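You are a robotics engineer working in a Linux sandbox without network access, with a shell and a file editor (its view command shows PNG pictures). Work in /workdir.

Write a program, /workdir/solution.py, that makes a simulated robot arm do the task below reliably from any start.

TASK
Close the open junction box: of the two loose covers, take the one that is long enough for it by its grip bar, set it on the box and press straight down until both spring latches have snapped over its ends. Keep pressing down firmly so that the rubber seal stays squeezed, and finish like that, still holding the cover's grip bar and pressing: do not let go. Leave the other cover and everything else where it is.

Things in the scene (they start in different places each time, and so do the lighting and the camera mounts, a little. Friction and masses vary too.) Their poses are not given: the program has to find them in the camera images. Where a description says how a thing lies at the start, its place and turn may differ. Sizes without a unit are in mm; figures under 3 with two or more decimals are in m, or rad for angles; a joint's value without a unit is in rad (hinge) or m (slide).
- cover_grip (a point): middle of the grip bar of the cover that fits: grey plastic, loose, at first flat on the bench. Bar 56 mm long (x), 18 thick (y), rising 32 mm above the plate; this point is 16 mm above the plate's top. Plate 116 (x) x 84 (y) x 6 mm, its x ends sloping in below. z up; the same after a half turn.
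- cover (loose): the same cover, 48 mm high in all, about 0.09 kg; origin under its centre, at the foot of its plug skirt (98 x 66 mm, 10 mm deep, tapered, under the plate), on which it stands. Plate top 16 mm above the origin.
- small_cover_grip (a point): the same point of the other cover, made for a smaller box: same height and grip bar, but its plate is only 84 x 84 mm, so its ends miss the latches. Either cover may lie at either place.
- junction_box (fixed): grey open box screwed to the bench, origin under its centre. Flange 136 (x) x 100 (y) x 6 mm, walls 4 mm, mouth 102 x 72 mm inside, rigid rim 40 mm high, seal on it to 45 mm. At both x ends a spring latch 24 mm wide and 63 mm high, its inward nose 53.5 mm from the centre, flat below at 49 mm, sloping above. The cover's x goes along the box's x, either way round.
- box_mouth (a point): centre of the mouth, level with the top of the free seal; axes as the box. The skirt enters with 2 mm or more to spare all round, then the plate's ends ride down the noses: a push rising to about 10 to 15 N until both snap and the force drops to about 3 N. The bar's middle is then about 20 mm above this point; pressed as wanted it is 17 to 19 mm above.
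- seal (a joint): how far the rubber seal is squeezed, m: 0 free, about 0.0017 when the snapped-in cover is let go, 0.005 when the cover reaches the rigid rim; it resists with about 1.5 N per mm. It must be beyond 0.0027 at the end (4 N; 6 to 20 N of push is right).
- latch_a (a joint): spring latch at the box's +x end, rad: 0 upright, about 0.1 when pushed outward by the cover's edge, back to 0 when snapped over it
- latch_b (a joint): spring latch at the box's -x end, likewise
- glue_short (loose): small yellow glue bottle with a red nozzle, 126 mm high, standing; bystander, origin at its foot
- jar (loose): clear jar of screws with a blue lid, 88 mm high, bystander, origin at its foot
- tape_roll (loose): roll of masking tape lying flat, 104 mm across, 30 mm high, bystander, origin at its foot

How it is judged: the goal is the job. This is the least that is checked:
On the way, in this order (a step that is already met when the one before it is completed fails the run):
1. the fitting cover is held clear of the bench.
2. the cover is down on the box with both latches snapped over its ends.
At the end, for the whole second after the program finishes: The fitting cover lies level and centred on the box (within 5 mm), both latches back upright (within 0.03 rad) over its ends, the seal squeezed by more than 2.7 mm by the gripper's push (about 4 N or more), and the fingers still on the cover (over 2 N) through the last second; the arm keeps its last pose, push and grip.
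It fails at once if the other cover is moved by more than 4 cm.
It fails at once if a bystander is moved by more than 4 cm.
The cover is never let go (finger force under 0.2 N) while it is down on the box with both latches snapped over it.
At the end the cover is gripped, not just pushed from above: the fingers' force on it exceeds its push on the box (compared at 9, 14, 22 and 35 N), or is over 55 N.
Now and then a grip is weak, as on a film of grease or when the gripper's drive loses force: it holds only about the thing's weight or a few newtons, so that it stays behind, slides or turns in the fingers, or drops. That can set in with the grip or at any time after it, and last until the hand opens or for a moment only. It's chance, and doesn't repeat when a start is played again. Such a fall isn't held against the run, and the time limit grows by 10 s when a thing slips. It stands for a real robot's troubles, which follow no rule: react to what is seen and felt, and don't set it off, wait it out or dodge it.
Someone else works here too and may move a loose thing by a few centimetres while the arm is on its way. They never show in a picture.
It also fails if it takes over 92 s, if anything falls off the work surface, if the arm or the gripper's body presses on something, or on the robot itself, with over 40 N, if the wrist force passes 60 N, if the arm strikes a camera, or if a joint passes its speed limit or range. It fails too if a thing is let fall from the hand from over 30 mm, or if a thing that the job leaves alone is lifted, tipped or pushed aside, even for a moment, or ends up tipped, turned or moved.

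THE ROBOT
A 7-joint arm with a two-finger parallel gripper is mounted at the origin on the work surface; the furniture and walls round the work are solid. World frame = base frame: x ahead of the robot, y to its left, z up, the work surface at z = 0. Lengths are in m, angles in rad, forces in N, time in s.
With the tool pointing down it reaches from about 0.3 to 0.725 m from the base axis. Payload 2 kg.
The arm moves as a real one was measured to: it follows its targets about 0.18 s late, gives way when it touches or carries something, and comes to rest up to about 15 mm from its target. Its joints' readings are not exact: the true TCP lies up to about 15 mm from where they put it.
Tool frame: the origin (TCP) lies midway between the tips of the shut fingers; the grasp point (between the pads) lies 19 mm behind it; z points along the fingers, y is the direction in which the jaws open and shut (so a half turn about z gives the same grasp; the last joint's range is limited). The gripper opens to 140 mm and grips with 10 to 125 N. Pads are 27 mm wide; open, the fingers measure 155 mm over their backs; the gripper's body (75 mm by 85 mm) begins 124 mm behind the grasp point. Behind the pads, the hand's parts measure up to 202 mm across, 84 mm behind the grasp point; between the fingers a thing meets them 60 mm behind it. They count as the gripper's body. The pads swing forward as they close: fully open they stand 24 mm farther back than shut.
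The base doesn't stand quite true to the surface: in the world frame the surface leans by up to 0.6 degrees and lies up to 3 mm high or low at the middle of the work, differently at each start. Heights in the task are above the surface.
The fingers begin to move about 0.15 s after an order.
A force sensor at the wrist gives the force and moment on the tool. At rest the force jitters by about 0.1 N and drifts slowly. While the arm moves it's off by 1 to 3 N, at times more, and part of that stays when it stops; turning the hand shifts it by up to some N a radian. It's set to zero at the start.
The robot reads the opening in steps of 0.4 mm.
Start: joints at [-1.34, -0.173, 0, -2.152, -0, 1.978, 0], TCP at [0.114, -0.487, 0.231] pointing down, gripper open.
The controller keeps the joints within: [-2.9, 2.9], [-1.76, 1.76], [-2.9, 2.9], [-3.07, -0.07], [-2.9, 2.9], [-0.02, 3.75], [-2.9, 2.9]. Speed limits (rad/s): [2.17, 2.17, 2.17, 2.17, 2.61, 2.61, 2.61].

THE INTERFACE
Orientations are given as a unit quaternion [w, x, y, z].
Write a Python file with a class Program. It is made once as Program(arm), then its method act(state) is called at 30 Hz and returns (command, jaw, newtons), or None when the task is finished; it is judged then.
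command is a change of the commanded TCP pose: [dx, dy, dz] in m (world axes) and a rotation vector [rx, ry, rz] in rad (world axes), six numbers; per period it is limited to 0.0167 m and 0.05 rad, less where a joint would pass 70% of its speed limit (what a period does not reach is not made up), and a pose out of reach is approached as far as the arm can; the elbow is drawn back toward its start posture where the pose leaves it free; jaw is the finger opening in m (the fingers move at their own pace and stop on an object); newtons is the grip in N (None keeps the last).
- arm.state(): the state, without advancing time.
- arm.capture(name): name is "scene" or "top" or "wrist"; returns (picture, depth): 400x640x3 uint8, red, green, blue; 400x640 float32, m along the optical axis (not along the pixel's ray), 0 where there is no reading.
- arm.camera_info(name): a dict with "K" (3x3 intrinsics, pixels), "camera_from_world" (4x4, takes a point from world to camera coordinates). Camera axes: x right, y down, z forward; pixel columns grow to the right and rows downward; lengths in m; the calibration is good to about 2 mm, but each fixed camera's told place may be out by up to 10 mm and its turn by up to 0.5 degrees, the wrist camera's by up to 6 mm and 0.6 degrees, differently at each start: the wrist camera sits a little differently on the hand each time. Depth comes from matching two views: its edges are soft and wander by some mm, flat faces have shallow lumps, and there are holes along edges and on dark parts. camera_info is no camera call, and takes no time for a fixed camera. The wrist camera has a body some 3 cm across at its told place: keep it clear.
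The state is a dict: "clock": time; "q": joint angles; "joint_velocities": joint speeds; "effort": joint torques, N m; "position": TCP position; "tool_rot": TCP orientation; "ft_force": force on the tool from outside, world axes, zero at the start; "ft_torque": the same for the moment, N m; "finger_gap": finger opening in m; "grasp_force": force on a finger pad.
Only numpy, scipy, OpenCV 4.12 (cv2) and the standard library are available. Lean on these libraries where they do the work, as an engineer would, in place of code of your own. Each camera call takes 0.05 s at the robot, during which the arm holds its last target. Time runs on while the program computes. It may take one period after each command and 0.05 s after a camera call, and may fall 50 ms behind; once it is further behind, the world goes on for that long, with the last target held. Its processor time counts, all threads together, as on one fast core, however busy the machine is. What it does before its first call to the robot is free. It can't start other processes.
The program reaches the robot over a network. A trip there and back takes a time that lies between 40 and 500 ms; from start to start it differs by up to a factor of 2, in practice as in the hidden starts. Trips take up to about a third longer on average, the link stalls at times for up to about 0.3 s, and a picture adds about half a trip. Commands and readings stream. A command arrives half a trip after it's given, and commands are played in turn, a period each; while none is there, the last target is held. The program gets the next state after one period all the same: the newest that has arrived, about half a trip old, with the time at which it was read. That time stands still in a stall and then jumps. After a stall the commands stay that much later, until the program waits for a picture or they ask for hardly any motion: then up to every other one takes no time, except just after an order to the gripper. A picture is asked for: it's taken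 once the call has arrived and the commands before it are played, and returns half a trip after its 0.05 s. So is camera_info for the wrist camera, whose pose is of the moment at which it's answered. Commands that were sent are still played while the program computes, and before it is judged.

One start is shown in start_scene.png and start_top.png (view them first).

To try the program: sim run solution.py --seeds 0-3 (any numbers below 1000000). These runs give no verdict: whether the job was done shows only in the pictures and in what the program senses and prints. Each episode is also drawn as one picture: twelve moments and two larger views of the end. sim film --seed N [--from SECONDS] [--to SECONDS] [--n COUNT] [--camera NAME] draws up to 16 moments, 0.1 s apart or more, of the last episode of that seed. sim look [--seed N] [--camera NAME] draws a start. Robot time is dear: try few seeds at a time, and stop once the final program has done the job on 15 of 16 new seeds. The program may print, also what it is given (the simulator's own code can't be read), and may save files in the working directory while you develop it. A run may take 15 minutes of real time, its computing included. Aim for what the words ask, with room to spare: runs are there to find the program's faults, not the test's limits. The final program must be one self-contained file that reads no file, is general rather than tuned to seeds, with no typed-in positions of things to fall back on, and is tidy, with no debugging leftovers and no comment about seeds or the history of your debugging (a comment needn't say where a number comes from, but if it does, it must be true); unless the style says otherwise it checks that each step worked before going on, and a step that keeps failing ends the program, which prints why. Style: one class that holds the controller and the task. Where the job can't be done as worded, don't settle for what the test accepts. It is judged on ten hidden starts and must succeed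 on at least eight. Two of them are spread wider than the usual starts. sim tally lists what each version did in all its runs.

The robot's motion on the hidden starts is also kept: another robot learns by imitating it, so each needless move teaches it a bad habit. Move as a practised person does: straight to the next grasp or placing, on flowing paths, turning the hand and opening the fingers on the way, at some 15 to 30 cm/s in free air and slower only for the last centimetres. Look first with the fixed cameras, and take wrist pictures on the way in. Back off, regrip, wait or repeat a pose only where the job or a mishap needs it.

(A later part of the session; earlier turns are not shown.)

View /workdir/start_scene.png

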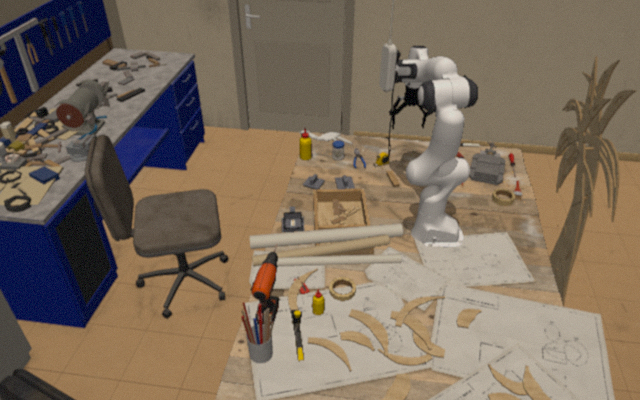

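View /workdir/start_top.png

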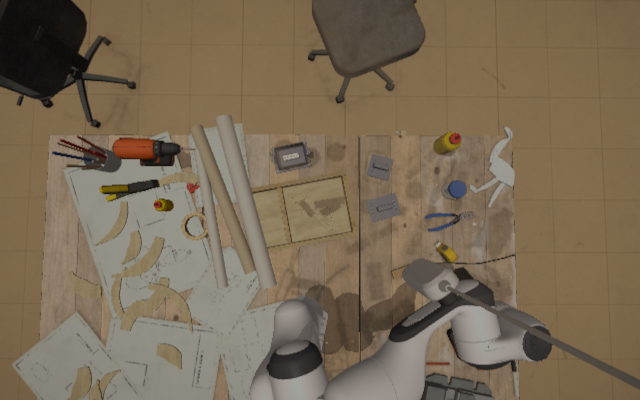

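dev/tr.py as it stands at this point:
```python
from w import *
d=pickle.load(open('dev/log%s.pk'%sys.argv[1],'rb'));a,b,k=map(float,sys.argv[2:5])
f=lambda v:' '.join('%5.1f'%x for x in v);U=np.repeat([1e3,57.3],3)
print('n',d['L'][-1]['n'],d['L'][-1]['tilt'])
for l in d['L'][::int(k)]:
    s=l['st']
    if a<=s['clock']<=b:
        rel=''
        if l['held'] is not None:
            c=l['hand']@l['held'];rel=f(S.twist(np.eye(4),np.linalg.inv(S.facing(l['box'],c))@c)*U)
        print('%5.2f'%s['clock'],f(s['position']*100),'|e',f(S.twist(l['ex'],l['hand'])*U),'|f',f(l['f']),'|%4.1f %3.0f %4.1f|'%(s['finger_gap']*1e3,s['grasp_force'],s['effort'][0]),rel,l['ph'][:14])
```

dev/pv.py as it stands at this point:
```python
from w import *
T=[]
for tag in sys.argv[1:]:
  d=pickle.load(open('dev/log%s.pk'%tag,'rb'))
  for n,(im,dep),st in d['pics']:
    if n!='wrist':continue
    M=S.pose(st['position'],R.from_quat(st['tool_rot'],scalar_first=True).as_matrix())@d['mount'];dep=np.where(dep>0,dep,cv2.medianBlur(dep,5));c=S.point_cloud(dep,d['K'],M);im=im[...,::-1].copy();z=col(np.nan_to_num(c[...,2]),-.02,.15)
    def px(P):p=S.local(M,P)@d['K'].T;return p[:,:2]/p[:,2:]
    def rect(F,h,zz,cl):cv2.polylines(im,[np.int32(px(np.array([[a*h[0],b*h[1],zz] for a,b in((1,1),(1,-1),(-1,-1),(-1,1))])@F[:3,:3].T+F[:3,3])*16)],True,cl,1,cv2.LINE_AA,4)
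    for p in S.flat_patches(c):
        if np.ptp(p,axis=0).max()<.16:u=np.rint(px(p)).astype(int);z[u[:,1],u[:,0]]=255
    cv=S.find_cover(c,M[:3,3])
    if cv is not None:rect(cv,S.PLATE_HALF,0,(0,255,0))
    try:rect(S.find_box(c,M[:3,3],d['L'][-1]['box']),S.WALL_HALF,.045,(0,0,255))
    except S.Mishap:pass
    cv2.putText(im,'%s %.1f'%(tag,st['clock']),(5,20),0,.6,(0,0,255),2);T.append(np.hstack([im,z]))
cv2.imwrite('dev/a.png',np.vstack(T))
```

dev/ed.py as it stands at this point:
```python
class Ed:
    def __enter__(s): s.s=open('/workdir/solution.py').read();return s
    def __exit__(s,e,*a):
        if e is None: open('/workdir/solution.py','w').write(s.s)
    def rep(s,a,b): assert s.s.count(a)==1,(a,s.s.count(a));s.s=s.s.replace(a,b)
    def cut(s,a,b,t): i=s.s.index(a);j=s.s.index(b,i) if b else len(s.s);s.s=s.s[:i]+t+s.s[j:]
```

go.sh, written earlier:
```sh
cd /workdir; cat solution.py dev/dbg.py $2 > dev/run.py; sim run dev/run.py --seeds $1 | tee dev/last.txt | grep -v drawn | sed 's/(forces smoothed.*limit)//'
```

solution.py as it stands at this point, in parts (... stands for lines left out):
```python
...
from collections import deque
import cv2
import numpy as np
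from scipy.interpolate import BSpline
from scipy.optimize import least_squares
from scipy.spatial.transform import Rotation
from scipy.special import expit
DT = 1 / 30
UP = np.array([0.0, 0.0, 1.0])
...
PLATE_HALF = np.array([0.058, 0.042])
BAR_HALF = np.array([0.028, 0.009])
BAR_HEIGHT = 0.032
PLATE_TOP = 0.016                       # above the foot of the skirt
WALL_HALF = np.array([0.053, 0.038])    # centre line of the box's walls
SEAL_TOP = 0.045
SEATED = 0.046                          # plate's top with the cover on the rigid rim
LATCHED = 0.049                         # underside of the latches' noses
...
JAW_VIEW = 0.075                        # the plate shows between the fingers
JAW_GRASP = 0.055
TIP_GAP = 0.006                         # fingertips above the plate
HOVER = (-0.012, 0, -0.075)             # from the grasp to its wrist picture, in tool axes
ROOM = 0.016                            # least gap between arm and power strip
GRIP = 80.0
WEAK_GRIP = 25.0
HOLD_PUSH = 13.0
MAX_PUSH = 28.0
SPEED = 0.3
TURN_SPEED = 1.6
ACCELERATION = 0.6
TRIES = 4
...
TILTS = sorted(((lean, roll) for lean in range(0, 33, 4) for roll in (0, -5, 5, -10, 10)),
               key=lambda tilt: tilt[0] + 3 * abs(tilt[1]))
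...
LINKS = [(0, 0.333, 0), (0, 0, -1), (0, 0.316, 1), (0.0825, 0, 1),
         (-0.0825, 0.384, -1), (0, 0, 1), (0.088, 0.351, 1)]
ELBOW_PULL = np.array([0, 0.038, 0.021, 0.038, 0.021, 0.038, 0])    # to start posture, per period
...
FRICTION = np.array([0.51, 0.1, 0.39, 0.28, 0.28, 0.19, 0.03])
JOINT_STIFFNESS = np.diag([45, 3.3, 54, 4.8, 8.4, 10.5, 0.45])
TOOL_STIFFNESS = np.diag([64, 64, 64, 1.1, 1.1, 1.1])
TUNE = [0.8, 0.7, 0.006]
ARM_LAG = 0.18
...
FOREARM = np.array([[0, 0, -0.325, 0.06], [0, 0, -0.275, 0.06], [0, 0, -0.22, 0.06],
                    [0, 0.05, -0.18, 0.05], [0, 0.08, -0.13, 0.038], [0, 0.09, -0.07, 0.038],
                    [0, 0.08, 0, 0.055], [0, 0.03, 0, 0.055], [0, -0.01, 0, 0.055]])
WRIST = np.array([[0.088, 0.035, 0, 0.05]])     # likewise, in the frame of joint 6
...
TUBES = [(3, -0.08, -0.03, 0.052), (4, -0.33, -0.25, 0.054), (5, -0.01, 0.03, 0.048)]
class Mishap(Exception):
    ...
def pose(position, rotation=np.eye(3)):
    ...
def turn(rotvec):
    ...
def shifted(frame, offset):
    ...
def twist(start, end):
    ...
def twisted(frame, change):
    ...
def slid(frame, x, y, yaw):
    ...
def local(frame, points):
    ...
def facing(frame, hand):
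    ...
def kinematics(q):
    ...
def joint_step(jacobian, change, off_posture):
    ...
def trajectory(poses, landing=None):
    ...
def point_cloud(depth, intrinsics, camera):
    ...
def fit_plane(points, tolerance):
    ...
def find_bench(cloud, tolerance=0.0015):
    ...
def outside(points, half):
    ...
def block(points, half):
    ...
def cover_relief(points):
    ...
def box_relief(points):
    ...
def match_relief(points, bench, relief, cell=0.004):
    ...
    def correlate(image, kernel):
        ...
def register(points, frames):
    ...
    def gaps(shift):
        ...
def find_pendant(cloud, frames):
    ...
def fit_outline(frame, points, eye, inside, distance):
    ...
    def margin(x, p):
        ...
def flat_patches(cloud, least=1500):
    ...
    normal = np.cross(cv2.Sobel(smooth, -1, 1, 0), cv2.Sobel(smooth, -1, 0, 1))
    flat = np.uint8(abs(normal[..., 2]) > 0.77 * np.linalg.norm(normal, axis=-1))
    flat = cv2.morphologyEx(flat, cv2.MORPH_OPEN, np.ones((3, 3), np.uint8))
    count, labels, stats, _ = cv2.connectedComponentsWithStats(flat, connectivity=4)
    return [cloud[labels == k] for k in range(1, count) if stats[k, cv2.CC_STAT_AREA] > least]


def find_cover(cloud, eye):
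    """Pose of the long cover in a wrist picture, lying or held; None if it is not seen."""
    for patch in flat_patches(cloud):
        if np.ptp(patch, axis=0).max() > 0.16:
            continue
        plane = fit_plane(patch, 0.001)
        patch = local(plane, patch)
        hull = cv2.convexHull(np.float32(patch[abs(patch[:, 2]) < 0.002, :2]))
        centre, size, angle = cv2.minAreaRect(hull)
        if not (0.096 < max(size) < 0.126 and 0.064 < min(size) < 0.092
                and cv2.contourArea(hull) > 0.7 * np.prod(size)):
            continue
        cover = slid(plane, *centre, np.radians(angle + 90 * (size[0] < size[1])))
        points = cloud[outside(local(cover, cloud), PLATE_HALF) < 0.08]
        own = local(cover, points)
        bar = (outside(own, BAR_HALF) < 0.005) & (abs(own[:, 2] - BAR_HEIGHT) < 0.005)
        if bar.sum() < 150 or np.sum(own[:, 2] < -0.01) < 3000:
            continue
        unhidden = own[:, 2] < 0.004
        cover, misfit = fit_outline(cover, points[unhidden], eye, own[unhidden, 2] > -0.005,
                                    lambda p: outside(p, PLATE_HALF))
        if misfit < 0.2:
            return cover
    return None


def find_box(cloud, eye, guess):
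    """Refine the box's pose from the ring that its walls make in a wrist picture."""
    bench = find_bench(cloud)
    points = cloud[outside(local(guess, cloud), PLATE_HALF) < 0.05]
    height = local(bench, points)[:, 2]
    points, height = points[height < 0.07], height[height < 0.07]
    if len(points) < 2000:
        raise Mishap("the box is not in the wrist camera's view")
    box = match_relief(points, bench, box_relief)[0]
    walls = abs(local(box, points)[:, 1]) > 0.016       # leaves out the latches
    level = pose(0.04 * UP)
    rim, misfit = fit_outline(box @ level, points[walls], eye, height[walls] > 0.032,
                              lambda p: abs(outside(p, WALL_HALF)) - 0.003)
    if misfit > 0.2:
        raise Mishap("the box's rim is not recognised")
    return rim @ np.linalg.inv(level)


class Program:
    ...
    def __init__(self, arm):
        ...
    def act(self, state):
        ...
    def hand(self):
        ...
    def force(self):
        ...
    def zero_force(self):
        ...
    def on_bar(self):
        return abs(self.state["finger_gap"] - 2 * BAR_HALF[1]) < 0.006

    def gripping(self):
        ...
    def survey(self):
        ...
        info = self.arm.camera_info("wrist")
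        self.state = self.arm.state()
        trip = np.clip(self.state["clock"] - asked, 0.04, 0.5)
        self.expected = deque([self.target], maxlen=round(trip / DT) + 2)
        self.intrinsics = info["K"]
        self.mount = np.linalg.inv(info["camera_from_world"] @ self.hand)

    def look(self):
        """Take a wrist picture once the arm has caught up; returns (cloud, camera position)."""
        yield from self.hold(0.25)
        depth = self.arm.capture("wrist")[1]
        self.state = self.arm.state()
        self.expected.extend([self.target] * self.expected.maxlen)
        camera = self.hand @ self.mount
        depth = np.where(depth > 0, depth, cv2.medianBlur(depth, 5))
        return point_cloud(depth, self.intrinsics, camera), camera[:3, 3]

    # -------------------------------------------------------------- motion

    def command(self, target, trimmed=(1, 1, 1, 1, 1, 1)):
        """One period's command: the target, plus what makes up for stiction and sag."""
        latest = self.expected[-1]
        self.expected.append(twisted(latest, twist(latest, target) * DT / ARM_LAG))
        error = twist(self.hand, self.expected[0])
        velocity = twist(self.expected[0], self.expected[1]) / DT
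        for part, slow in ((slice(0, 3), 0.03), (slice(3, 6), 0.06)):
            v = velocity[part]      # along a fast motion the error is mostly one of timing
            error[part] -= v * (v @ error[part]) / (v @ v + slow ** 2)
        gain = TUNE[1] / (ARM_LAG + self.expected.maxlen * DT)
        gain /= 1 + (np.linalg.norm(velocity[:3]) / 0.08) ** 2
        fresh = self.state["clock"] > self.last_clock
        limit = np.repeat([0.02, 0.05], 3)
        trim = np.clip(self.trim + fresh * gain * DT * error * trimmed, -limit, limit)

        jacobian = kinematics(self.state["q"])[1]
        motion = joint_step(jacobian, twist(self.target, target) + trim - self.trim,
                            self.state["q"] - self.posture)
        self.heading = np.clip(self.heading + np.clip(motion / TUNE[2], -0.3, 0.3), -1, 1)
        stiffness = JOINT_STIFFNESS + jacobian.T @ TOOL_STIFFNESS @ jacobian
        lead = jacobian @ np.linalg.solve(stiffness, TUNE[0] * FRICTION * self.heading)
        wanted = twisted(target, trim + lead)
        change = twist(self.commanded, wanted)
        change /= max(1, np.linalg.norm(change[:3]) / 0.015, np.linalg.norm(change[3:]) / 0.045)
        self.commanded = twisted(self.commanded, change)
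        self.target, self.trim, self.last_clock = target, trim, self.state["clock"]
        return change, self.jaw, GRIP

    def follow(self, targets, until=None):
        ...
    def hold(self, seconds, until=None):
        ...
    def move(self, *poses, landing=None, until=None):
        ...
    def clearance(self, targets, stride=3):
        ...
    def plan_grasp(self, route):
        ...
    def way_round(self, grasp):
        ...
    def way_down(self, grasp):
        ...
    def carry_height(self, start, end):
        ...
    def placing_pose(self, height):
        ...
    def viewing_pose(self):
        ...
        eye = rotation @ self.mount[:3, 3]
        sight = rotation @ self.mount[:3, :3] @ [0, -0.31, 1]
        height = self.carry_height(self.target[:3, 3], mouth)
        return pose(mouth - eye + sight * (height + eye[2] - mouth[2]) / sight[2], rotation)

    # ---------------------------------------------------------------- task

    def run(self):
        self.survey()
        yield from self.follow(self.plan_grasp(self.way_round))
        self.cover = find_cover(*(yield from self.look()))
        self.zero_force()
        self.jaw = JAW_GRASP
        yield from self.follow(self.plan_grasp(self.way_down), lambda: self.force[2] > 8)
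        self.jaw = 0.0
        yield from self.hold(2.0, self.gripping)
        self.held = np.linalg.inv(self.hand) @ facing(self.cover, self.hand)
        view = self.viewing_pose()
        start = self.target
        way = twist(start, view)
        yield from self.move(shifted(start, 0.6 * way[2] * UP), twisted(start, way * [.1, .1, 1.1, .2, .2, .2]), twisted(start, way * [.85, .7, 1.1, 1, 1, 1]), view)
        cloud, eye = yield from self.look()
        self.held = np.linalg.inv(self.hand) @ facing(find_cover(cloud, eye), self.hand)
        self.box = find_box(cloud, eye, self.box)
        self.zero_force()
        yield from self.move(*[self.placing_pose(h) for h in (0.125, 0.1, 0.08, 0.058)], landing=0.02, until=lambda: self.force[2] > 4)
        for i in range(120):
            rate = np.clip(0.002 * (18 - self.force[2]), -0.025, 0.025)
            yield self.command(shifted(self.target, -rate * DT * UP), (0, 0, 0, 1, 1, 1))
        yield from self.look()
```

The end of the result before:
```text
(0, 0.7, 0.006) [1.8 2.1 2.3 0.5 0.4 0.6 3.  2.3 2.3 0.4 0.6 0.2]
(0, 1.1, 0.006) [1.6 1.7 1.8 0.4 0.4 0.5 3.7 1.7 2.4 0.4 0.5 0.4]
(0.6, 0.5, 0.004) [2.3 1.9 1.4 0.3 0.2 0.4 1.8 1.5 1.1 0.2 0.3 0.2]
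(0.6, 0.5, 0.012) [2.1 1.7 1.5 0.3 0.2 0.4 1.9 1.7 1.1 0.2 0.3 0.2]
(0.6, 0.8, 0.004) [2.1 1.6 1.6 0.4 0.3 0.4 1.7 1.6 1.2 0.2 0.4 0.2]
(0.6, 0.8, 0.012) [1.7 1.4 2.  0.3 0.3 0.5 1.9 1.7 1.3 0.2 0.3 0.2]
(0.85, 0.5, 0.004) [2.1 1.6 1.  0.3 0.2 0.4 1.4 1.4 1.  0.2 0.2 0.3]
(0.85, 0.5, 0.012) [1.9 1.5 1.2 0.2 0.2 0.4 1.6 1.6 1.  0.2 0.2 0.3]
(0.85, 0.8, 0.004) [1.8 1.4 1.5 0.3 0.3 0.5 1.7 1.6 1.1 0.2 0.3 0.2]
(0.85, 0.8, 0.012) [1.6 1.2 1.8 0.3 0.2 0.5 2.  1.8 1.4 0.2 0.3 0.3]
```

```bash
cd /workdir; sed -i 's/^TUNE = .*/TUNE = [0.8, 0.65, 0.008]/' solution.py; sh dev/go.sh 0-1; for t in $(grep TAG dev/last.txt|awk '{print $2}'); do python3 dev/tr.py $t 4.5 99 4; done; python3 dev/pv.py $(grep TAG dev/last.txt|awk '{print $2}')
```

View /workdir/dev/a.png

```text
seed 0: stopped at 9.17 s: the program stopped with an error, or used up its computing time (9.17 s, 0.53 s of it while the program computed)
  peaks : {'wrist_N': 4.46, 'joint_speed': 0.51}
  printed:
    Traceback (most recent call last):
      File "/workdir/dev/run.py", line 586, in act
        try:r=super().act(st)
              ~~~~~~~~~~~^^^^
      File "/workdir/dev/run.py", line 367, in act
        return next(self.steps, None)
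      File "/workdir/dev/run.py", line 564, in run
        self.held = np.linalg.inv(self.hand) @ facing(find_cover(cloud, eye), self.hand)
                                               ~~~~~~^^^^^^^^^^^^^^^^^^^^^^^^^^^^^^^^^^^
      File "/workdir/dev/run.py", line 106, in facing
        return frame if frame[:3, 0] @ hand[:3, 0] >= 0 else slid(frame, 0, 0, np.pi)
                        ~~~~~^^^^^^^
    TypeError: 'NoneType' object is not subscriptable
    TAG 22287
seed 1: stopped at 9.22 s: the program stopped with an error, or used up its computing time (9.22 s, 0.46 s of it while the program computed)
  peaks : {'wrist_N': 4.08, 'joint_speed': 0.52}
  printed:
    Traceback (most recent call last):
      File "/workdir/dev/run.py", line 586, in act
        try:r=super().act(st)
              ~~~~~~~~~~~^^^^
      File "/workdir/dev/run.py", line 367, in act
        return next(self.steps, None)
      File "/workdir/dev/run.py", line 564, in run
        self.held = np.linalg.inv(self.hand) @ facing(find_cover(cloud, eye), self.hand)
                                               ~~~~~~^^^^^^^^^^^^^^^^^^^^^^^^^^^^^^^^^^^
      File "/workdir/dev/run.py", line 106, in facing
        return frame if frame[:3, 0] @ hand[:3, 0] >= 0 else slid(frame, 0, 0, np.pi)
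                        ~~~~~^^^^^^^
    TypeError: 'NoneType' object is not subscriptable
    TAG 68549
2 run
n 7 (0, 0)
 4.53  57.4 -21.6  11.8 |e  -1.0   4.0  -0.6   0.4  -0.2   0.5 |f   0.8   0.5  -0.5 |74.8   0  0.5|  follow
 4.67  57.4 -22.8  10.4 |e  -1.8   1.9  -6.6   0.6   0.1   0.2 |f   1.0  -0.2  -0.8 |74.8   0  1.1|  look/follow
 4.80  57.1 -23.6  10.0 |e  -3.6   0.1  -6.9   0.4   0.3   0.2 |f  -0.4  -0.5  -1.0 |74.8   0  1.4|  look/follow
 5.32  57.2 -23.9   9.9 |e  -2.7   1.7  -3.7  -0.1   0.3   0.5 |f   0.2   0.4   0.4 |74.8   0  0.2|  follow
 5.45  57.2 -23.9  10.0 |e  -2.7   1.6  -3.4  -0.1   0.2   0.5 |f   0.2   0.8   0.6 |74.8   0  0.3|  follow
 5.58  57.1 -24.0  10.0 |e  -2.7   2.7  -1.7   0.1   0.2   0.5 |f   0.2   0.7   0.7 |69.2   0  0.4|  follow
 5.71  57.2 -24.4   9.9 |e  -1.9   5.7   4.5   0.5   0.1   0.3 |f   0.2   0.9   0.9 |55.1   0  0.3|  follow
 5.86  57.2 -25.3   9.3 |e  -0.8   2.6  10.6   0.0  -0.1   0.2 |f   0.5   0.5   1.9 |55.1   0  0.4|  follow
 5.98  57.2 -25.8   7.8 |e  -0.8   0.7   9.6  -0.2  -0.1   0.1 |f   0.7   0.4   1.9 |55.1   0  0.7|  follow
 6.12  57.2 -25.9   6.1 |e  -0.6   1.3   3.2   0.0   0.1   0.1 |f   0.4   0.9   0.3 |55.1   0  0.5|  follow
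 6.25  57.3 -25.9   4.9 |e  -0.2   2.1   0.9   0.2   0.1   0.1 |f  -0.0   0.4   0.2 |55.1   0  0.3|  follow
 6.39  57.3 -26.0   4.2 |e   0.2   1.9   0.8   0.1   0.1   0.1 |f   0.1   0.7   0.5 |55.1   0  0.2|  follow
 6.52  57.3 -26.1   3.8 |e   0.4   1.2   3.1   0.1   0.0   0.1 |f  -0.0   0.7   0.4 |55.1   0  0.3|  follow
 6.66  57.3 -26.2   3.4 |e   0.2   0.2   3.4   0.0   0.0   0.0 |f   0.2   0.8   0.7 |55.1   0  0.3|  follow
 6.78  57.2 -26.3   3.2 |e  -0.1  -0.6   2.9  -0.0   0.0  -0.1 |f   0.4   0.8   0.4 |52.6   0  0.5|  follow
 6.92  57.2 -26.4   3.1 |e  -0.2  -1.3   3.0  -0.0   0.0  -0.2 |f  -0.2   0.7   1.0 |18.0   1  0.4|  follow
 7.04  57.3 -26.4   3.1 |e   0.4  -1.3   3.8  -0.1  -0.1  -0.3 |f  -0.1   0.7   2.1 |14.1  80  0.4| 300.0  21.2  15.4  -0.1  -2.3  19.8 follow
 7.18  57.3 -26.4   3.1 |e   0.5  -1.3   3.5  -0.1  -0.1  -0.4 |f  -0.9   0.9   4.7 |14.1  81  0.5| 300.0  21.3  15.3  -0.1  -2.4  19.7 follow
 7.33  57.3 -26.4   3.1 |e   0.5  -1.3  -0.5  -0.1  -0.1  -0.5 |f  -0.3   0.7   2.7 |14.1  80  0.5| 299.9  21.3  15.5  -0.1  -2.4  19.6 follow
 7.46  57.3 -26.3   3.4 |e   0.6  -1.0 -10.0  -0.1  -0.1  -0.5 |f   0.3   0.8  -1.0 |14.1  80  0.4| 299.1  21.3  17.9  -0.1  -2.3  19.6 follow
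 7.58  57.4 -26.2   4.6 |e   0.7  -2.5 -18.6  -0.0   0.1  -0.3 |f   0.4   1.0  -2.2 |14.1  80  0.6| 298.2  21.4  30.3  -0.3  -2.2  19.4 follow
 7.72  57.7 -25.9   7.6 |e   3.0  -8.9 -16.6   0.1   0.1   0.6 |f  -0.3   0.1  -2.0 |14.1  80  2.0| 294.2  23.8  59.9  -0.3  -2.0  18.7 follow
 7.85  57.9 -24.5  10.8 |e   3.4 -16.1  -7.3   0.0  -0.2   1.3 |f   0.5  -0.6   0.2 |14.1  80  3.5| 279.4  23.9  92.1   0.0  -1.6  16.2 follow
 7.98  58.4 -21.5  13.6 |e   5.1 -15.1   5.9  -0.1  -0.5   1.4 |f  -0.4   0.2   1.8 |14.1  80  1.4| 248.3  23.2 119.1   0.4  -1.3  12.3 follow
 8.12  59.0 -17.3  14.7 |e   8.2  -6.2  10.3  -0.1  -0.7   1.1 |f   0.1   0.3   1.4 |14.1  80 -0.5| 205.9  22.3 130.2   0.6  -0.8   8.1 follow
 8.25  59.2 -13.7  14.6 |e   7.0  -0.8   6.1  -0.0  -0.3   1.1 |f   0.2   0.8   0.8 |14.1  80 -1.2| 169.7  17.4 127.9   0.2  -0.4   5.1 follow
 8.38  59.3 -10.5  14.0 |e   5.7   4.3   0.7  -0.1   0.0   0.8 |f   0.4   1.0   0.3 |14.1  80 -1.4| 138.6  12.7 121.8  -0.0  -0.3   2.9 follow
 8.52  59.3  -8.3  13.5 |e   4.5   6.3  -2.7  -0.1   0.1   0.6 |f   0.2   1.1  -0.0 |14.1  80 -1.3| 116.6   9.1 116.6  -0.1  -0.3   1.5 follow
 8.65  59.2  -6.9  13.2 |e   3.3   6.4  -4.2  -0.2   0.2   0.4 |f   0.6   0.6  -0.8 |14.1  80 -0.9| 103.2   6.4 113.6  -0.1  -0.3   0.8 look/follow
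 8.78  59.2  -6.3  13.1 |e   2.2   5.7  -4.5  -0.2   0.2   0.3 |f   0.9   1.2  -0.3 |14.1  80 -0.7|  97.1   4.6 112.4  -0.1  -0.2   0.5 look/follow
n 7 (4, 0)
 4.61  59.8 -27.1   9.8 |e   1.7   4.4  -3.0   0.4  -0.8   0.4 |f   1.6   0.2   0.5 |74.8   0  0.9|  follow
 4.74  59.5 -28.3   8.7 |e  -0.7   2.4  -7.3   0.6  -0.2   0.2 |f   1.6  -0.7  -0.6 |74.8   0  1.5|  look/follow
 4.88  59.0 -29.1   8.3 |e  -5.1   0.6  -7.6   0.5   0.2   0.1 |f   0.3  -0.2  -0.4 |74.8   0  1.8|  look/follow
 5.38  59.2 -29.4   8.5 |e  -3.0   2.2  -3.3   0.0   0.2   0.3 |f  -0.1   0.4   0.4 |74.8   0  0.4|  follow
 5.52  59.2 -29.4   8.5 |e  -3.0   2.1  -3.2   0.0   0.2   0.3 |f  -0.0   0.5   0.3 |74.8   0  0.6|  follow
 5.65  59.2 -29.6   8.6 |e  -3.2   3.9  -2.0   0.2   0.2   0.5 |f  -0.1   0.8  -0.2 |63.2   0  0.4|  follow
 5.78  59.3 -30.4   8.8 |e  -3.4   6.0   2.6   0.5   0.2   0.9 |f  -0.0   1.1  -0.2 |55.1   0  0.7|  follow
 5.92  59.5 -31.6   8.6 |e  -3.1   3.9   9.4   0.4   0.1   0.2 |f  -0.3   0.5   0.8 |55.1   0  1.1|  follow
 6.04  59.6 -32.3   7.6 |e  -2.7   2.2   9.7   0.3   0.1  -0.1 |f  -0.5  -0.3   0.9 |55.1   0  1.2|  follow
 6.18  59.7 -32.5   6.0 |e  -1.8   2.9   4.2   0.4   0.1  -0.1 |f   0.1   0.4   0.2 |55.1   0  0.8|  follow
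 6.32  59.8 -32.6   4.9 |e  -0.8   3.6   1.5   0.5   0.2   0.1 |f  -0.2   0.7  -0.1 |55.1   0  0.6|  follow
 6.44  59.9 -32.7   4.3 |e  -0.3   3.6   2.2   0.5   0.1   0.1 |f  -0.2   0.6  -0.2 |55.1   0  0.6|  follow
 6.58  59.9 -32.9   3.9 |e  -0.0   2.6   3.8   0.4   0.0   0.0 |f   0.2   0.5   0.2 |55.1   0  0.7|  follow
 6.72  59.9 -33.0   3.5 |e   0.0   1.4   3.9   0.3  -0.0  -0.0 |f  -0.2   0.2   0.3 |55.1   0  0.9|  follow
 6.85  59.9 -33.1   3.2 |e  -0.0   0.5   2.8   0.2   0.0  -0.0 |f   0.0   0.5  -0.1 |45.2   0  0.8|  follow
 6.98  60.0 -33.2   3.2 |e   0.5  -0.2   3.4  -0.0  -0.0   0.0 |f   0.7   0.6   0.5 |13.8  79  0.6| 316.5 -49.2  30.6  -0.1  -2.7  -3.1 follow
 7.12  60.0 -33.3   3.2 |e   0.8  -0.4   3.8  -0.2  -0.0   0.1 |f   0.1   0.5   1.7 |13.8  80  0.5| 316.9 -48.9  30.7  -0.1  -2.9  -3.0 follow
 7.25  60.0 -33.3   3.2 |e   0.9  -0.4   3.1  -0.2  -0.0  -0.0 |f  -0.7   0.7   4.1 |13.8  80  0.5| 316.9 -48.9  30.7  -0.1  -2.9  -3.1 follow
 7.38  60.0 -33.2   3.2 |e   0.9  -0.5  -2.4  -0.2  -0.0  -0.1 |f  -0.4   0.3   2.0 |13.8  80  0.6| 316.9 -48.8  31.0  -0.1  -2.9  -3.2 follow
 7.51  60.0 -33.3   3.5 |e   0.8  -1.7 -13.6  -0.3  -0.1  -0.3 |f  -0.1   0.2  -1.3 |13.8  80  0.7| 316.9 -48.9  34.0  -0.1  -3.0  -3.4 follow
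 7.65  60.0 -33.1   5.1 |e   0.2  -6.4 -20.1  -0.3   0.1  -0.6 |f  -0.6  -0.2  -2.6 |13.8  80  1.7| 315.5 -49.1  50.1  -0.2  -2.9  -3.5 follow
 7.78  60.1 -32.3   8.1 |e   0.1 -16.3 -14.6  -0.6  -0.0  -0.9 |f  -0.3  -2.0  -1.1 |13.8  80  4.1| 306.5 -46.8  79.0  -0.1  -2.8  -3.4 follow
 7.92  60.7 -29.6  11.1 |e   3.9 -19.7   0.6  -0.6  -0.3  -0.5 |f  -1.4  -1.4   0.6 |13.8  80  2.2| 281.1 -36.7 109.6   0.1  -2.4  -2.5 follow
 8.04  61.5 -25.9  12.8 |e   9.4 -17.2   8.6  -0.6  -0.6  -0.2 |f  -0.1  -0.3   1.8 |13.8  80 -0.0| 244.9 -22.5 126.0   0.5  -1.8  -1.5 follow
 8.18  62.0 -21.5  13.1 |e  12.0  -9.3   7.5  -0.5  -0.6   0.3 |f   0.3   0.1   0.7 |13.8  80 -1.2| 202.5 -10.0 128.2   0.5  -1.3  -0.6 follow
 8.32  61.9 -17.3  12.6 |e   9.7  -0.1   2.1  -0.3  -0.1   0.5 |f  -0.5   1.3  -0.8 |13.8  80 -1.7| 161.6  -3.3 122.9   0.0  -0.7   0.1 follow
 8.45  61.9 -14.4  12.2 |e   7.6   2.9  -1.5  -0.3   0.1   0.6 |f   0.0   1.1  -0.4 |13.8  80 -1.3| 132.6   1.0 118.2  -0.2  -0.5   0.3 follow
 8.57  61.8 -12.6  12.0 |e   5.9   1.5  -2.6  -0.4   0.2   0.5 |f  -0.1   1.3  -1.0 |13.8  80 -1.0| 114.6   3.4 115.5  -0.3  -0.4   0.4 look/follow
 8.72  61.7 -11.1  11.8 |e   4.2   3.8  -3.4  -0.4   0.2   0.4 |f  -0.0   1.1  -1.2 |13.8  80 -0.7|  99.8   4.9 113.5  -0.3  -0.4   0.3 look/follow
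```

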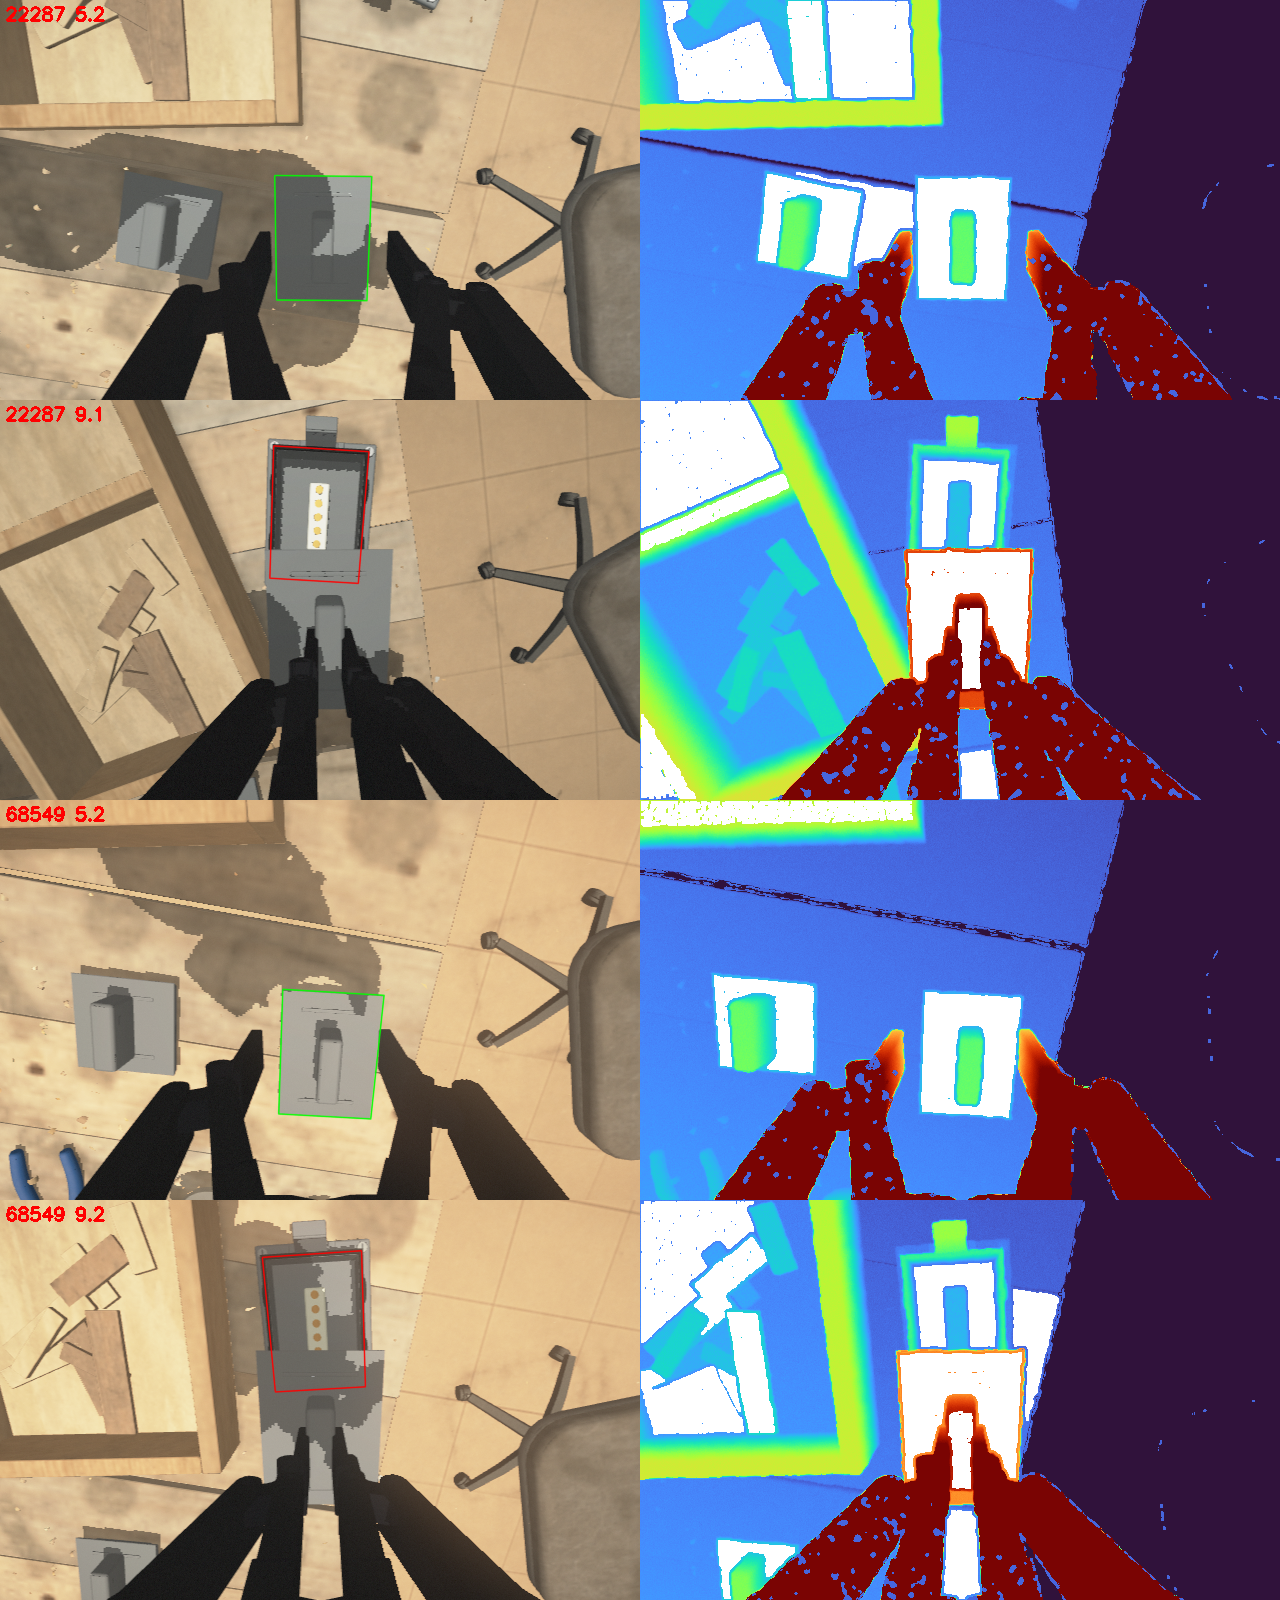

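```bash
cd /workdir/dev; python3 - <<'E'
from ed import *
with Ed() as e:
    e.rep("TUNE = [0.8, 0.65, 0.008]\n","");e.rep("TUNE[0]","0.8");e.rep("TUNE[1]","0.65");e.rep("TUNE[2]","0.008")
    e.cut("def find_cover","def find_box",'''def measure_cover(cloud, eye, guess):
    """Exact pose of a cover whose pose is roughly known; None if it is not there."""
    points = cloud[outside(local(guess, cloud), PLATE_HALF) < 0.08]
    own = local(guess, points)
    plate = (outside(own, PLATE_HALF) < 0) & (abs(own[:, 2] + 0.01) < 0.03)
    if plate.sum() < 1500:
        return None
    plane = fit_plane(points[plate], 0.001)
    offset = np.linalg.inv(plane) @ guess
    cover = slid(plane, *offset[:2, 3], np.arctan2(offset[1, 0], offset[0, 0]))
    own = local(cover, points)
    bar = (outside(own, BAR_HALF) < 0.005) & (abs(own[:, 2] - BAR_HEIGHT) < 0.005)
    if bar.sum() < 150 or np.sum(own[:, 2] < -0.01) < 3000:
        return None
    unhidden = own[:, 2] < 0.004
    cover, misfit = fit_outline(cover, points[unhidden], eye, own[unhidden, 2] > -0.005,
                                lambda p: outside(p, PLATE_HALF))
    return cover if misfit < 0.2 else None


def find_cover(cloud, eye):
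    """Pose of the long cover anywhere in a wrist picture; None if it is not seen."""
    for patch in flat_patches(cloud):
        if np.ptp(patch, axis=0).max() > 0.16:
            continue
        plane = fit_plane(patch, 0.001)
        patch = local(plane, patch)
        hull = cv2.convexHull(np.float32(patch[abs(patch[:, 2]) < 0.002, :2]))
        centre, size, angle = cv2.minAreaRect(hull)
        if (0.096 < max(size) < 0.135 and 0.064 < min(size) < 0.092
                and cv2.contourArea(hull) > 0.7 * np.prod(size)):
            yaw = np.radians(angle + 90 * (size[0] < size[1]))
            cover = measure_cover(cloud, eye, slid(plane, *centre, yaw))
            if cover is not None:
                return cover
    return None


''')
    e.rep('abs(self.state["finger_gap"] - 2 * BAR_HALF[1]) < 0.006','0.009 < self.state["finger_gap"] < 0.023')
    e.rep("        yield from self.hold(0.25)\n","        for _ in range(round(settle / DT)):\n            yield self.command(self.target, trimmed=0)\n")
    e.rep("def look(self):","def look(self, settle):")
    e.rep("trimmed=(1, 1, 1, 1, 1, 1)","trimmed=1")
    e.cut("    def run(self)","",'''    def run(self):
        self.survey()
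        yield from self.follow(self.plan_grasp(self.way_round))
        self.cover = find_cover(*(yield from self.look(0.2)))
        self.zero_force()
        self.jaw = JAW_GRASP
        yield from self.follow(self.plan_grasp(self.way_down), lambda: self.force[2] > 8)
        self.jaw = 0.0
        yield from self.hold(2.0, self.gripping)
        self.held = np.linalg.inv(self.hand) @ facing(self.cover, self.hand)
        view = self.viewing_pose()
        start = self.target
        way = twist(start, view)
        yield from self.move(shifted(start, 0.6 * way[2] * UP), twisted(start, way * [.1, .1, 1.1, .2, .2, .2]), twisted(start, way * [.85, .7, 1.1, 1, 1, 1]), view)
        cloud, eye = yield from self.look(0.4)
        h = self.held
        self.held = np.linalg.inv(self.hand) @ measure_cover(cloud, eye, self.hand @ self.held)
        print(twist(h, self.held).round(4))
        self.box = find_box(cloud, eye, self.box)
        self.zero_force()
        yield from self.move(*[self.placing_pose(h) for h in (0.125, 0.1, 0.08, 0.058)], landing=0.02, until=lambda: self.force[2] > 4)
        for i in range(120):
            rate = np.clip(0.002 * (18 - self.force[2]), -0.025, 0.025)
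            yield self.command(shifted(self.target, -rate * DT * UP), (0, 0, 0, 1, 1, 1))
        cloud, eye = yield from self.look(0)
        c = measure_cover(cloud, eye, self.hand @ self.held)
        b = find_bench(cloud)
        print(twist(self.hand @ self.held, c).round(4), local(b, c[:3, 3]), (b[:3, :3].T @ c[:3, :3])[2])
''')
E
cd ..; sh dev/go.sh 0-2; for t in $(grep TAG dev/last.txt|awk '{print $2}'); do python3 dev/tr.py $t 9.8 99 5 | cut -c1-6,24-; done
```

```text
seed 0: ran (16.92 s, 0.6 s of it while the program computed)
  peaks : {'wrist_N': 18.57, 'joint_speed': 0.51}
  printed:
    TAG 22287
    [-0.0028 -0.0016 -0.0006  0.001  -0.0023 -0.0005]
    [-0.0002 -0.0006 -0.0001 -0.0148  0.0083 -0.0048] [ 0.0214161  -0.0776742   0.06760191] [ 0.02075007 -0.0081505   0.99975147]
seed 1: ran (16.92 s, 0.57 s of it while the program computed)
  peaks : {'wrist_N': 19.4, 'joint_speed': 0.52}
  printed:
    TAG 68549
    [-0.0016  0.0027  0.0002  0.0005 -0.0022 -0.0104]
    [-0.0005  0.0017  0.0015  0.0079 -0.0028 -0.0004] [ 0.00698916 -0.06500658  0.04627067] [-0.00266443 -0.00174274  0.99999493]
seed 2: stopped at 5.48 s: the program stopped with an error, or used up its computing time (5.48 s, 0.5 s of it while the program computed)
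  peaks : {'wrist_N': 1.6, 'joint_speed': 0.68}; upsets: ['cover was moved 19 mm at 4.4 s']
  printed:
    Traceback (most recent call last):
      File "/workdir/dev/run.py", line 603, in act
        try:r=super().act(st)
              ~~~~~~~~~~~^^^^
      File "/workdir/dev/run.py", line 378, in act
        return next(self.steps, None)
      File "/workdir/dev/run.py", line 567, in run
        yield from self.follow(self.plan_grasp(self.way_down), lambda: self.force[2] > 8)
                               ~~~~~~~~~~~~~~~^^^^^^^^^^^^^^^
      File "/workdir/dev/run.py", line 501, in plan_grasp
        cover, options = facing(self.cover, self.home), []
                         ~~~~~~^^^^^^^^^^^^^^^^^^^^^^^
      File "/workdir/dev/run.py", line 105, in facing
        return frame if frame[:3, 0] @ hand[:3, 0] >= 0 else slid(frame, 0, 0, np.pi)
                        ~~~~~^^^^^^^
    TypeError: 'NoneType' object is not subscriptable
    TAG 01181
3 run
n 7 (0
 9.82  |e   1.0 -15.1  -3.0   0.7  -0.1   0.8 |f   0.0  -1.6   0.0 |14.1  80  3.2|  58.8  11.2 114.2  -0.2   2.0   2.7 follow
 9.99  |e   0.9  -8.2   1.3   0.4  -0.2   1.0 |f  -0.6  -0.8  -0.5 |14.1  80  0.0|  27.5   5.7 115.7   0.1   0.9   1.8 follow
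10.16  |e  -1.7   9.7  10.4  -0.2  -0.2   0.8 |f   0.4   1.9   0.5 |14.1  80 -3.4|  -1.7  -2.8 114.2   0.2   0.1   1.1 follow
10.32  |e  -3.8  12.0   9.2  -0.2   0.0   0.5 |f  -0.5   1.1   0.7 |14.1  80 -1.3|  -8.1  -6.0 101.4   0.0  -0.1   0.6 follow
10.49  |e  -3.7   4.0   2.5  -0.1   0.2  -0.1 |f  -0.1  -0.1  -0.4 |14.1  80  0.7|  -2.1  -4.4  85.2  -0.2  -0.1  -0.0 follow
10.66  |e  -3.0  -0.8  -1.2  -0.0   0.2  -0.5 |f   0.3  -0.7   0.1 |14.1  80  0.9|   1.8  -2.7  74.8  -0.2  -0.0  -0.4 follow
10.83  |e  -2.3  -2.9  -1.5   0.0   0.1  -0.6 |f  -0.4  -0.6   0.2 |14.1  80  0.7|   3.4  -1.5  69.6  -0.1  -0.0  -0.6 follow
10.99  |e  -1.4  -3.3  -0.0  -0.0   0.0  -0.7 |f   0.0  -0.1   0.1 |14.1  80  0.6|   3.7  -0.6  67.2  -0.0  -0.0  -0.7 follow
11.16  |e  -0.2  -2.3   1.5  -0.0  -0.1  -0.6 |f  -0.1   0.0   0.4 |14.1  80  0.3|   2.3   0.4  65.3   0.1   0.0  -0.6 
11.33  |e   0.3  -1.6   4.5  -0.1  -0.2  -0.4 |f  -1.2  -0.2   3.3 |14.1  81  0.4|   1.6   0.7  65.0   0.2  -0.0  -0.5 
11.49  |e   0.7  -1.8   7.8  -0.1  -0.3  -0.2 |f  -1.0  -0.0   4.0 |14.1  81  0.4|   1.8   1.2  64.9   0.3  -0.1  -0.2 
11.66  |e   0.7  -1.8  11.5  -0.2  -0.3  -0.0 |f  -1.6   0.5   6.7 |14.1  81  0.1|   1.7   1.2  64.6   0.3  -0.1  -0.0 
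11.82  |e   0.8  -1.7  15.3  -0.2  -0.3   0.1 |f  -1.9   0.8   8.6 |14.1  81 -0.1|   1.6   1.2  64.4   0.4  -0.2   0.1 
11.99  |e   0.8  -1.7  19.0  -0.3  -0.3   0.2 |f  -2.0   1.2  10.8 |14.1  82 -0.2|   1.6   1.3  64.2   0.4  -0.2   0.1 
12.16  |e   0.9  -1.5  22.2  -0.1  -0.3   0.1 |f  -2.4   1.2  12.6 |14.1  82 -0.1|   1.4   1.3  64.1   0.4  -0.1   0.1 
12.32  |e   1.0  -1.5  24.9  -0.0  -0.4   0.1 |f  -2.9   1.5  14.1 |14.1  82 -0.2|   1.4   1.3  64.1   0.4   0.0   0.0 
12.50  |e   1.0  -1.5  26.9  -0.0  -0.4   0.0 |f  -3.1   1.6  15.4 |14.1  82 -0.3|   1.3   1.4  64.0   0.3   0.1   0.0 
12.67  |e   1.0  -1.4  28.4   0.0  -0.4  -0.0 |f  -3.1   1.5  16.3 |14.1  82 -0.3|   1.3   1.4  64.0   0.3   0.1  -0.0 
12.82  |e   1.0  -1.4  29.5   0.0  -0.3  -0.0 |f  -3.0   1.7  17.1 |14.1  82 -0.3|   1.2   1.3  63.9   0.3   0.1  -0.0 
12.99  |e   1.0  -1.4  30.2   0.0  -0.3  -0.0 |f  -2.8   1.7  17.8 |14.1  82 -0.3|   1.2   1.3  63.9   0.3   0.1  -0.0 
13.15  |e   0.9  -1.4  30.6   0.0  -0.3   0.0 |f  -2.7   1.6  18.1 |14.1  82 -0.4|   1.2   1.3  63.8   0.3   0.1  -0.0 
13.33  |e   1.0  -1.3  30.8   0.0  -0.3   0.0 |f  -2.9   1.7  18.3 |14.1  82 -0.4|   1.2   1.3  63.8   0.3   0.1  -0.0 
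13.49  |e   1.5  -1.2  30.8   0.0  -0.4  -0.0 |f  -3.9   1.7  18.9 |14.1  82 -0.4|   1.0   1.8  63.7   0.3   0.1  -0.0 
13.67  |e   2.3  -1.5  30.6   0.0  -0.3  -0.1 |f  -4.1   1.5  18.8 |14.1  82 -0.3|   1.0   2.6  63.7   0.2   0.1  -0.1 
13.82  |e   3.0  -1.7  30.4  -0.0  -0.0  -0.1 |f  -3.7   1.3  18.4 |14.1  82 -0.3|   1.1   3.3  63.6   0.0   0.0  -0.1 
13.99  |e   3.6  -1.9  30.1  -0.0   0.2  -0.1 |f  -3.8   1.4  18.6 |14.1  82 -0.3|   1.1   3.9  63.5  -0.2  -0.1  -0.1 
14.16  |e   3.7  -1.9  29.9  -0.0   0.4  -0.1 |f  -3.8   1.6  18.3 |14.1  82 -0.3|   1.1   4.0  63.5  -0.4  -0.1  -0.1 
14.32  |e   3.7  -1.8  29.7  -0.0   0.4  -0.1 |f  -3.8   1.6  18.2 |14.1  82 -0.2|   1.1   3.9  63.5  -0.4  -0.1  -0.0 
14.50  |e   3.6  -1.8  29.6  -0.0   0.4  -0.0 |f  -3.9   1.5  18.4 |14.1  82 -0.2|   1.1   3.9  63.4  -0.4  -0.1  -0.0 
14.67  |e   3.6  -1.8  29.4  -0.0   0.4  -0.0 |f  -3.9   1.4  18.6 |14.1  82 -0.2|   1.0   3.9  63.4  -0.4  -0.1  -0.0 
14.82  |e   3.6  -1.7  29.3  -0.0   0.4   0.0 |f  -3.9   1.4  18.6 |14.1  82 -0.2|   1.0   3.9  63.4  -0.4  -0.1   0.0 
14.99  |e   3.6  -1.7  29.1  -0.0   0.4   0.0 |f  -3.9   1.4  18.7 |14.1  82 -0.2|   1.0   3.9  63.4  -0.4  -0.1   0.0 
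15.49  |e   5.6  -2.1  28.7  -0.0  -0.2   0.1 |f  -3.8   1.3  18.1 |14.1  82 -0.1|   0.8   6.0  63.6   0.2   0.0   0.1 
n 7 (4
 9.81  |e   4.3 -10.4  -4.9   0.3   0.2  -0.4 |f   0.2  -1.9   0.3 |14.1  80  3.3|  60.2   1.7 106.1  -0.3   2.4  -2.3 follow
 9.97  |e   5.9  -5.9  -2.4   0.3   0.4  -0.2 |f   0.1  -1.4  -0.3 |14.1  80  1.0|  32.5   4.2 111.1  -0.4   1.4  -1.2 follow
10.14  |e   3.7   8.9   5.5  -0.2   0.3   0.3 |f   0.7   0.7   1.4 |14.1  80 -3.2|   1.8   5.5 112.1  -0.3   0.2  -0.0 follow
10.31  |e  -0.4  11.9   4.2  -0.3   0.2   0.3 |f   0.2   0.9   0.8 |14.1  80 -1.3|  -8.1   2.3  99.5  -0.3  -0.1   0.2 follow
10.47  |e  -3.3   3.4   0.3  -0.2   0.2  -0.1 |f   0.1  -0.3   0.0 |14.1  80  0.7|  -2.9  -2.5  85.4  -0.2  -0.1  -0.2 follow
10.64  |e  -3.9  -1.3  -1.9  -0.1   0.1  -0.5 |f  -0.0  -0.6  -0.7 |14.1  80  1.0|   0.8  -4.1  75.7  -0.1  -0.1  -0.5 follow
10.81  |e  -3.6  -3.1  -1.9  -0.1   0.0  -0.6 |f  -0.1  -0.3  -0.1 |14.1  80  1.0|   2.2  -4.2  70.5  -0.0  -0.0  -0.6 follow
10.96  |e  -2.5  -2.2   0.2  -0.0  -0.1  -0.5 |f   0.0   0.8   0.9 |14.1  80  0.3|   1.6  -2.9  68.6   0.1  -0.1  -0.5 follow
11.14  |e  -1.5  -0.9   1.7  -0.1  -0.2  -0.4 |f  -0.2   0.7   0.8 |14.1  80  0.2|   0.6  -1.7  66.6   0.2  -0.1  -0.4 follow
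11.31  |e  -0.9   0.4   2.4  -0.1  -0.2  -0.2 |f  -0.5   1.1   1.3 |14.1  80 -0.1|  -0.5  -0.7  63.9   0.2  -0.1  -0.2 
11.47  |e  -0.4   1.9   3.3  -0.1  -0.2  -0.1 |f  -0.2   1.6   1.8 |14.1  80 -0.6|  -1.9   0.1  61.8   0.2  -0.1  -0.1 
11.64  |e   0.2   3.1   5.0  -0.1  -0.2   0.1 |f  -0.8   2.2   2.8 |14.1  80 -0.9|  -2.9   0.9  59.8   0.2  -0.1   0.1 
11.80  |e   0.8   3.1   7.9  -0.1  -0.3   0.1 |f  -1.1   2.2   4.5 |14.1  81 -0.8|  -2.8   1.5  58.7   0.3  -0.2   0.1 
11.97  |e   1.3   3.1  11.0  -0.1  -0.4   0.1 |f  -1.4   2.2   5.7 |15.2  60 -1.0|  -2.7   2.1  57.7   0.3  -0.2   0.1 
12.14  |e   2.2   2.0  12.6  -0.1  -0.5   0.1 |f  -1.2   2.4   7.7 |14.1  84 -0.7|  -1.4   2.7  55.1   0.4  -0.3   0.1 
12.31  |e   2.3   2.2  16.4  -0.2  -0.5   0.1 |f  -1.9   2.6   9.4 |14.1  84 -0.9|  -1.7   2.8  54.9   0.4  -0.3   0.1 
12.47  |e   2.8   2.4  19.3  -0.0  -0.5   0.1 |f  -2.0   2.4  11.0 |14.1  84 -1.0|  -1.8   3.4  54.0   0.5  -0.2   0.1 
12.64  |e   3.2   2.6  20.9   0.2  -0.6   0.1 |f  -1.3   2.2  10.0 |14.1  84 -0.7|  -2.0   3.9  52.5   0.6   0.1   0.1 
12.81  |e   3.3   1.5  17.9   0.4  -0.4   0.1 |f  -5.0   3.4  23.7 |14.1  85 -0.6|  -1.1   3.7  46.9   0.5   0.3   0.1 
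12.97  |e   3.3   1.5  20.2   0.3  -0.4   0.1 |f  -2.0   2.3  12.1 |14.1  85 -0.6|  -1.1   3.7  46.8   0.5   0.2   0.1 
13.13  |e   3.3   1.5  21.0   0.3  -0.4   0.2 |f  -2.0   2.3  12.5 |14.1  85 -0.6|  -1.1   3.7  46.8   0.5   0.2   0.2 
13.31  |e   3.3   1.5  22.3   0.2  -0.4   0.2 |f  -2.2   2.3  13.5 |14.1  85 -0.7|  -1.1   3.7  46.8   0.4   0.1   0.2 
13.47  |e   3.3   1.5  24.0   0.1  -0.4   0.2 |f  -3.4   2.5  15.1 |14.1  85 -0.7|  -1.0   3.8  46.7   0.4   0.0   0.2 
13.64  |e   3.3   1.5  25.5   0.1  -0.3   0.3 |f  -4.1   2.7  16.3 |14.1  85 -0.8|  -1.0   3.8  46.7   0.4  -0.0   0.2 
13.80  |e   3.3   1.5  26.6   0.0  -0.2   0.2 |f  -4.7   2.7  16.9 |14.1  85 -0.7|  -1.0   3.7  46.7   0.2  -0.0   0.2 
13.97  |e   3.3   1.4  27.4   0.0   0.0   0.1 |f  -5.3   2.8  17.1 |14.1  85 -0.8|  -1.0   3.7  46.7  -0.0   0.0   0.1 
14.12  |e   3.3   1.4  27.9  -0.0   0.1   0.1 |f  -5.7   2.9  17.4 |14.1  85 -0.8|  -0.9   3.7  46.7  -0.1   0.0   0.1 
14.31  |e   3.3   1.4  28.3  -0.0   0.2   0.1 |f  -5.8   2.9  17.6 |14.1  85 -0.8|  -0.9   3.6  46.7  -0.2   0.0   0.1 
14.47  |e   3.3   1.4  28.5  -0.0   0.2   0.1 |f  -5.9   2.8  17.4 |14.1  85 -0.8|  -0.9   3.6  46.7  -0.2   0.0   0.1 
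14.64  |e   3.3   1.4  28.7  -0.0   0.2   0.0 |f  -5.8   2.8  17.4 |14.1  85 -0.8|  -0.9   3.6  46.7  -0.2  -0.0   0.0 
14.81  |e   3.3   1.4  28.9  -0.1   0.2   0.0 |f  -5.6   2.7  17.2 |14.1  85 -0.8|  -0.9   3.6  46.7  -0.2  -0.0   0.0 
14.97  |e   3.3   1.4  29.1  -0.1   0.2   0.0 |f  -5.4   2.8  17.1 |14.1  85 -0.8|  -0.9   3.6  46.7  -0.2  -0.0   0.0 
15.14  |e   3.3   1.4  29.4  -0.1   0.2   0.0 |f  -5.2   2.7  17.0 |14.1  85 -0.8|  -0.9   3.6  46.7  -0.2  -0.0   0.0 
n 7 (2
```

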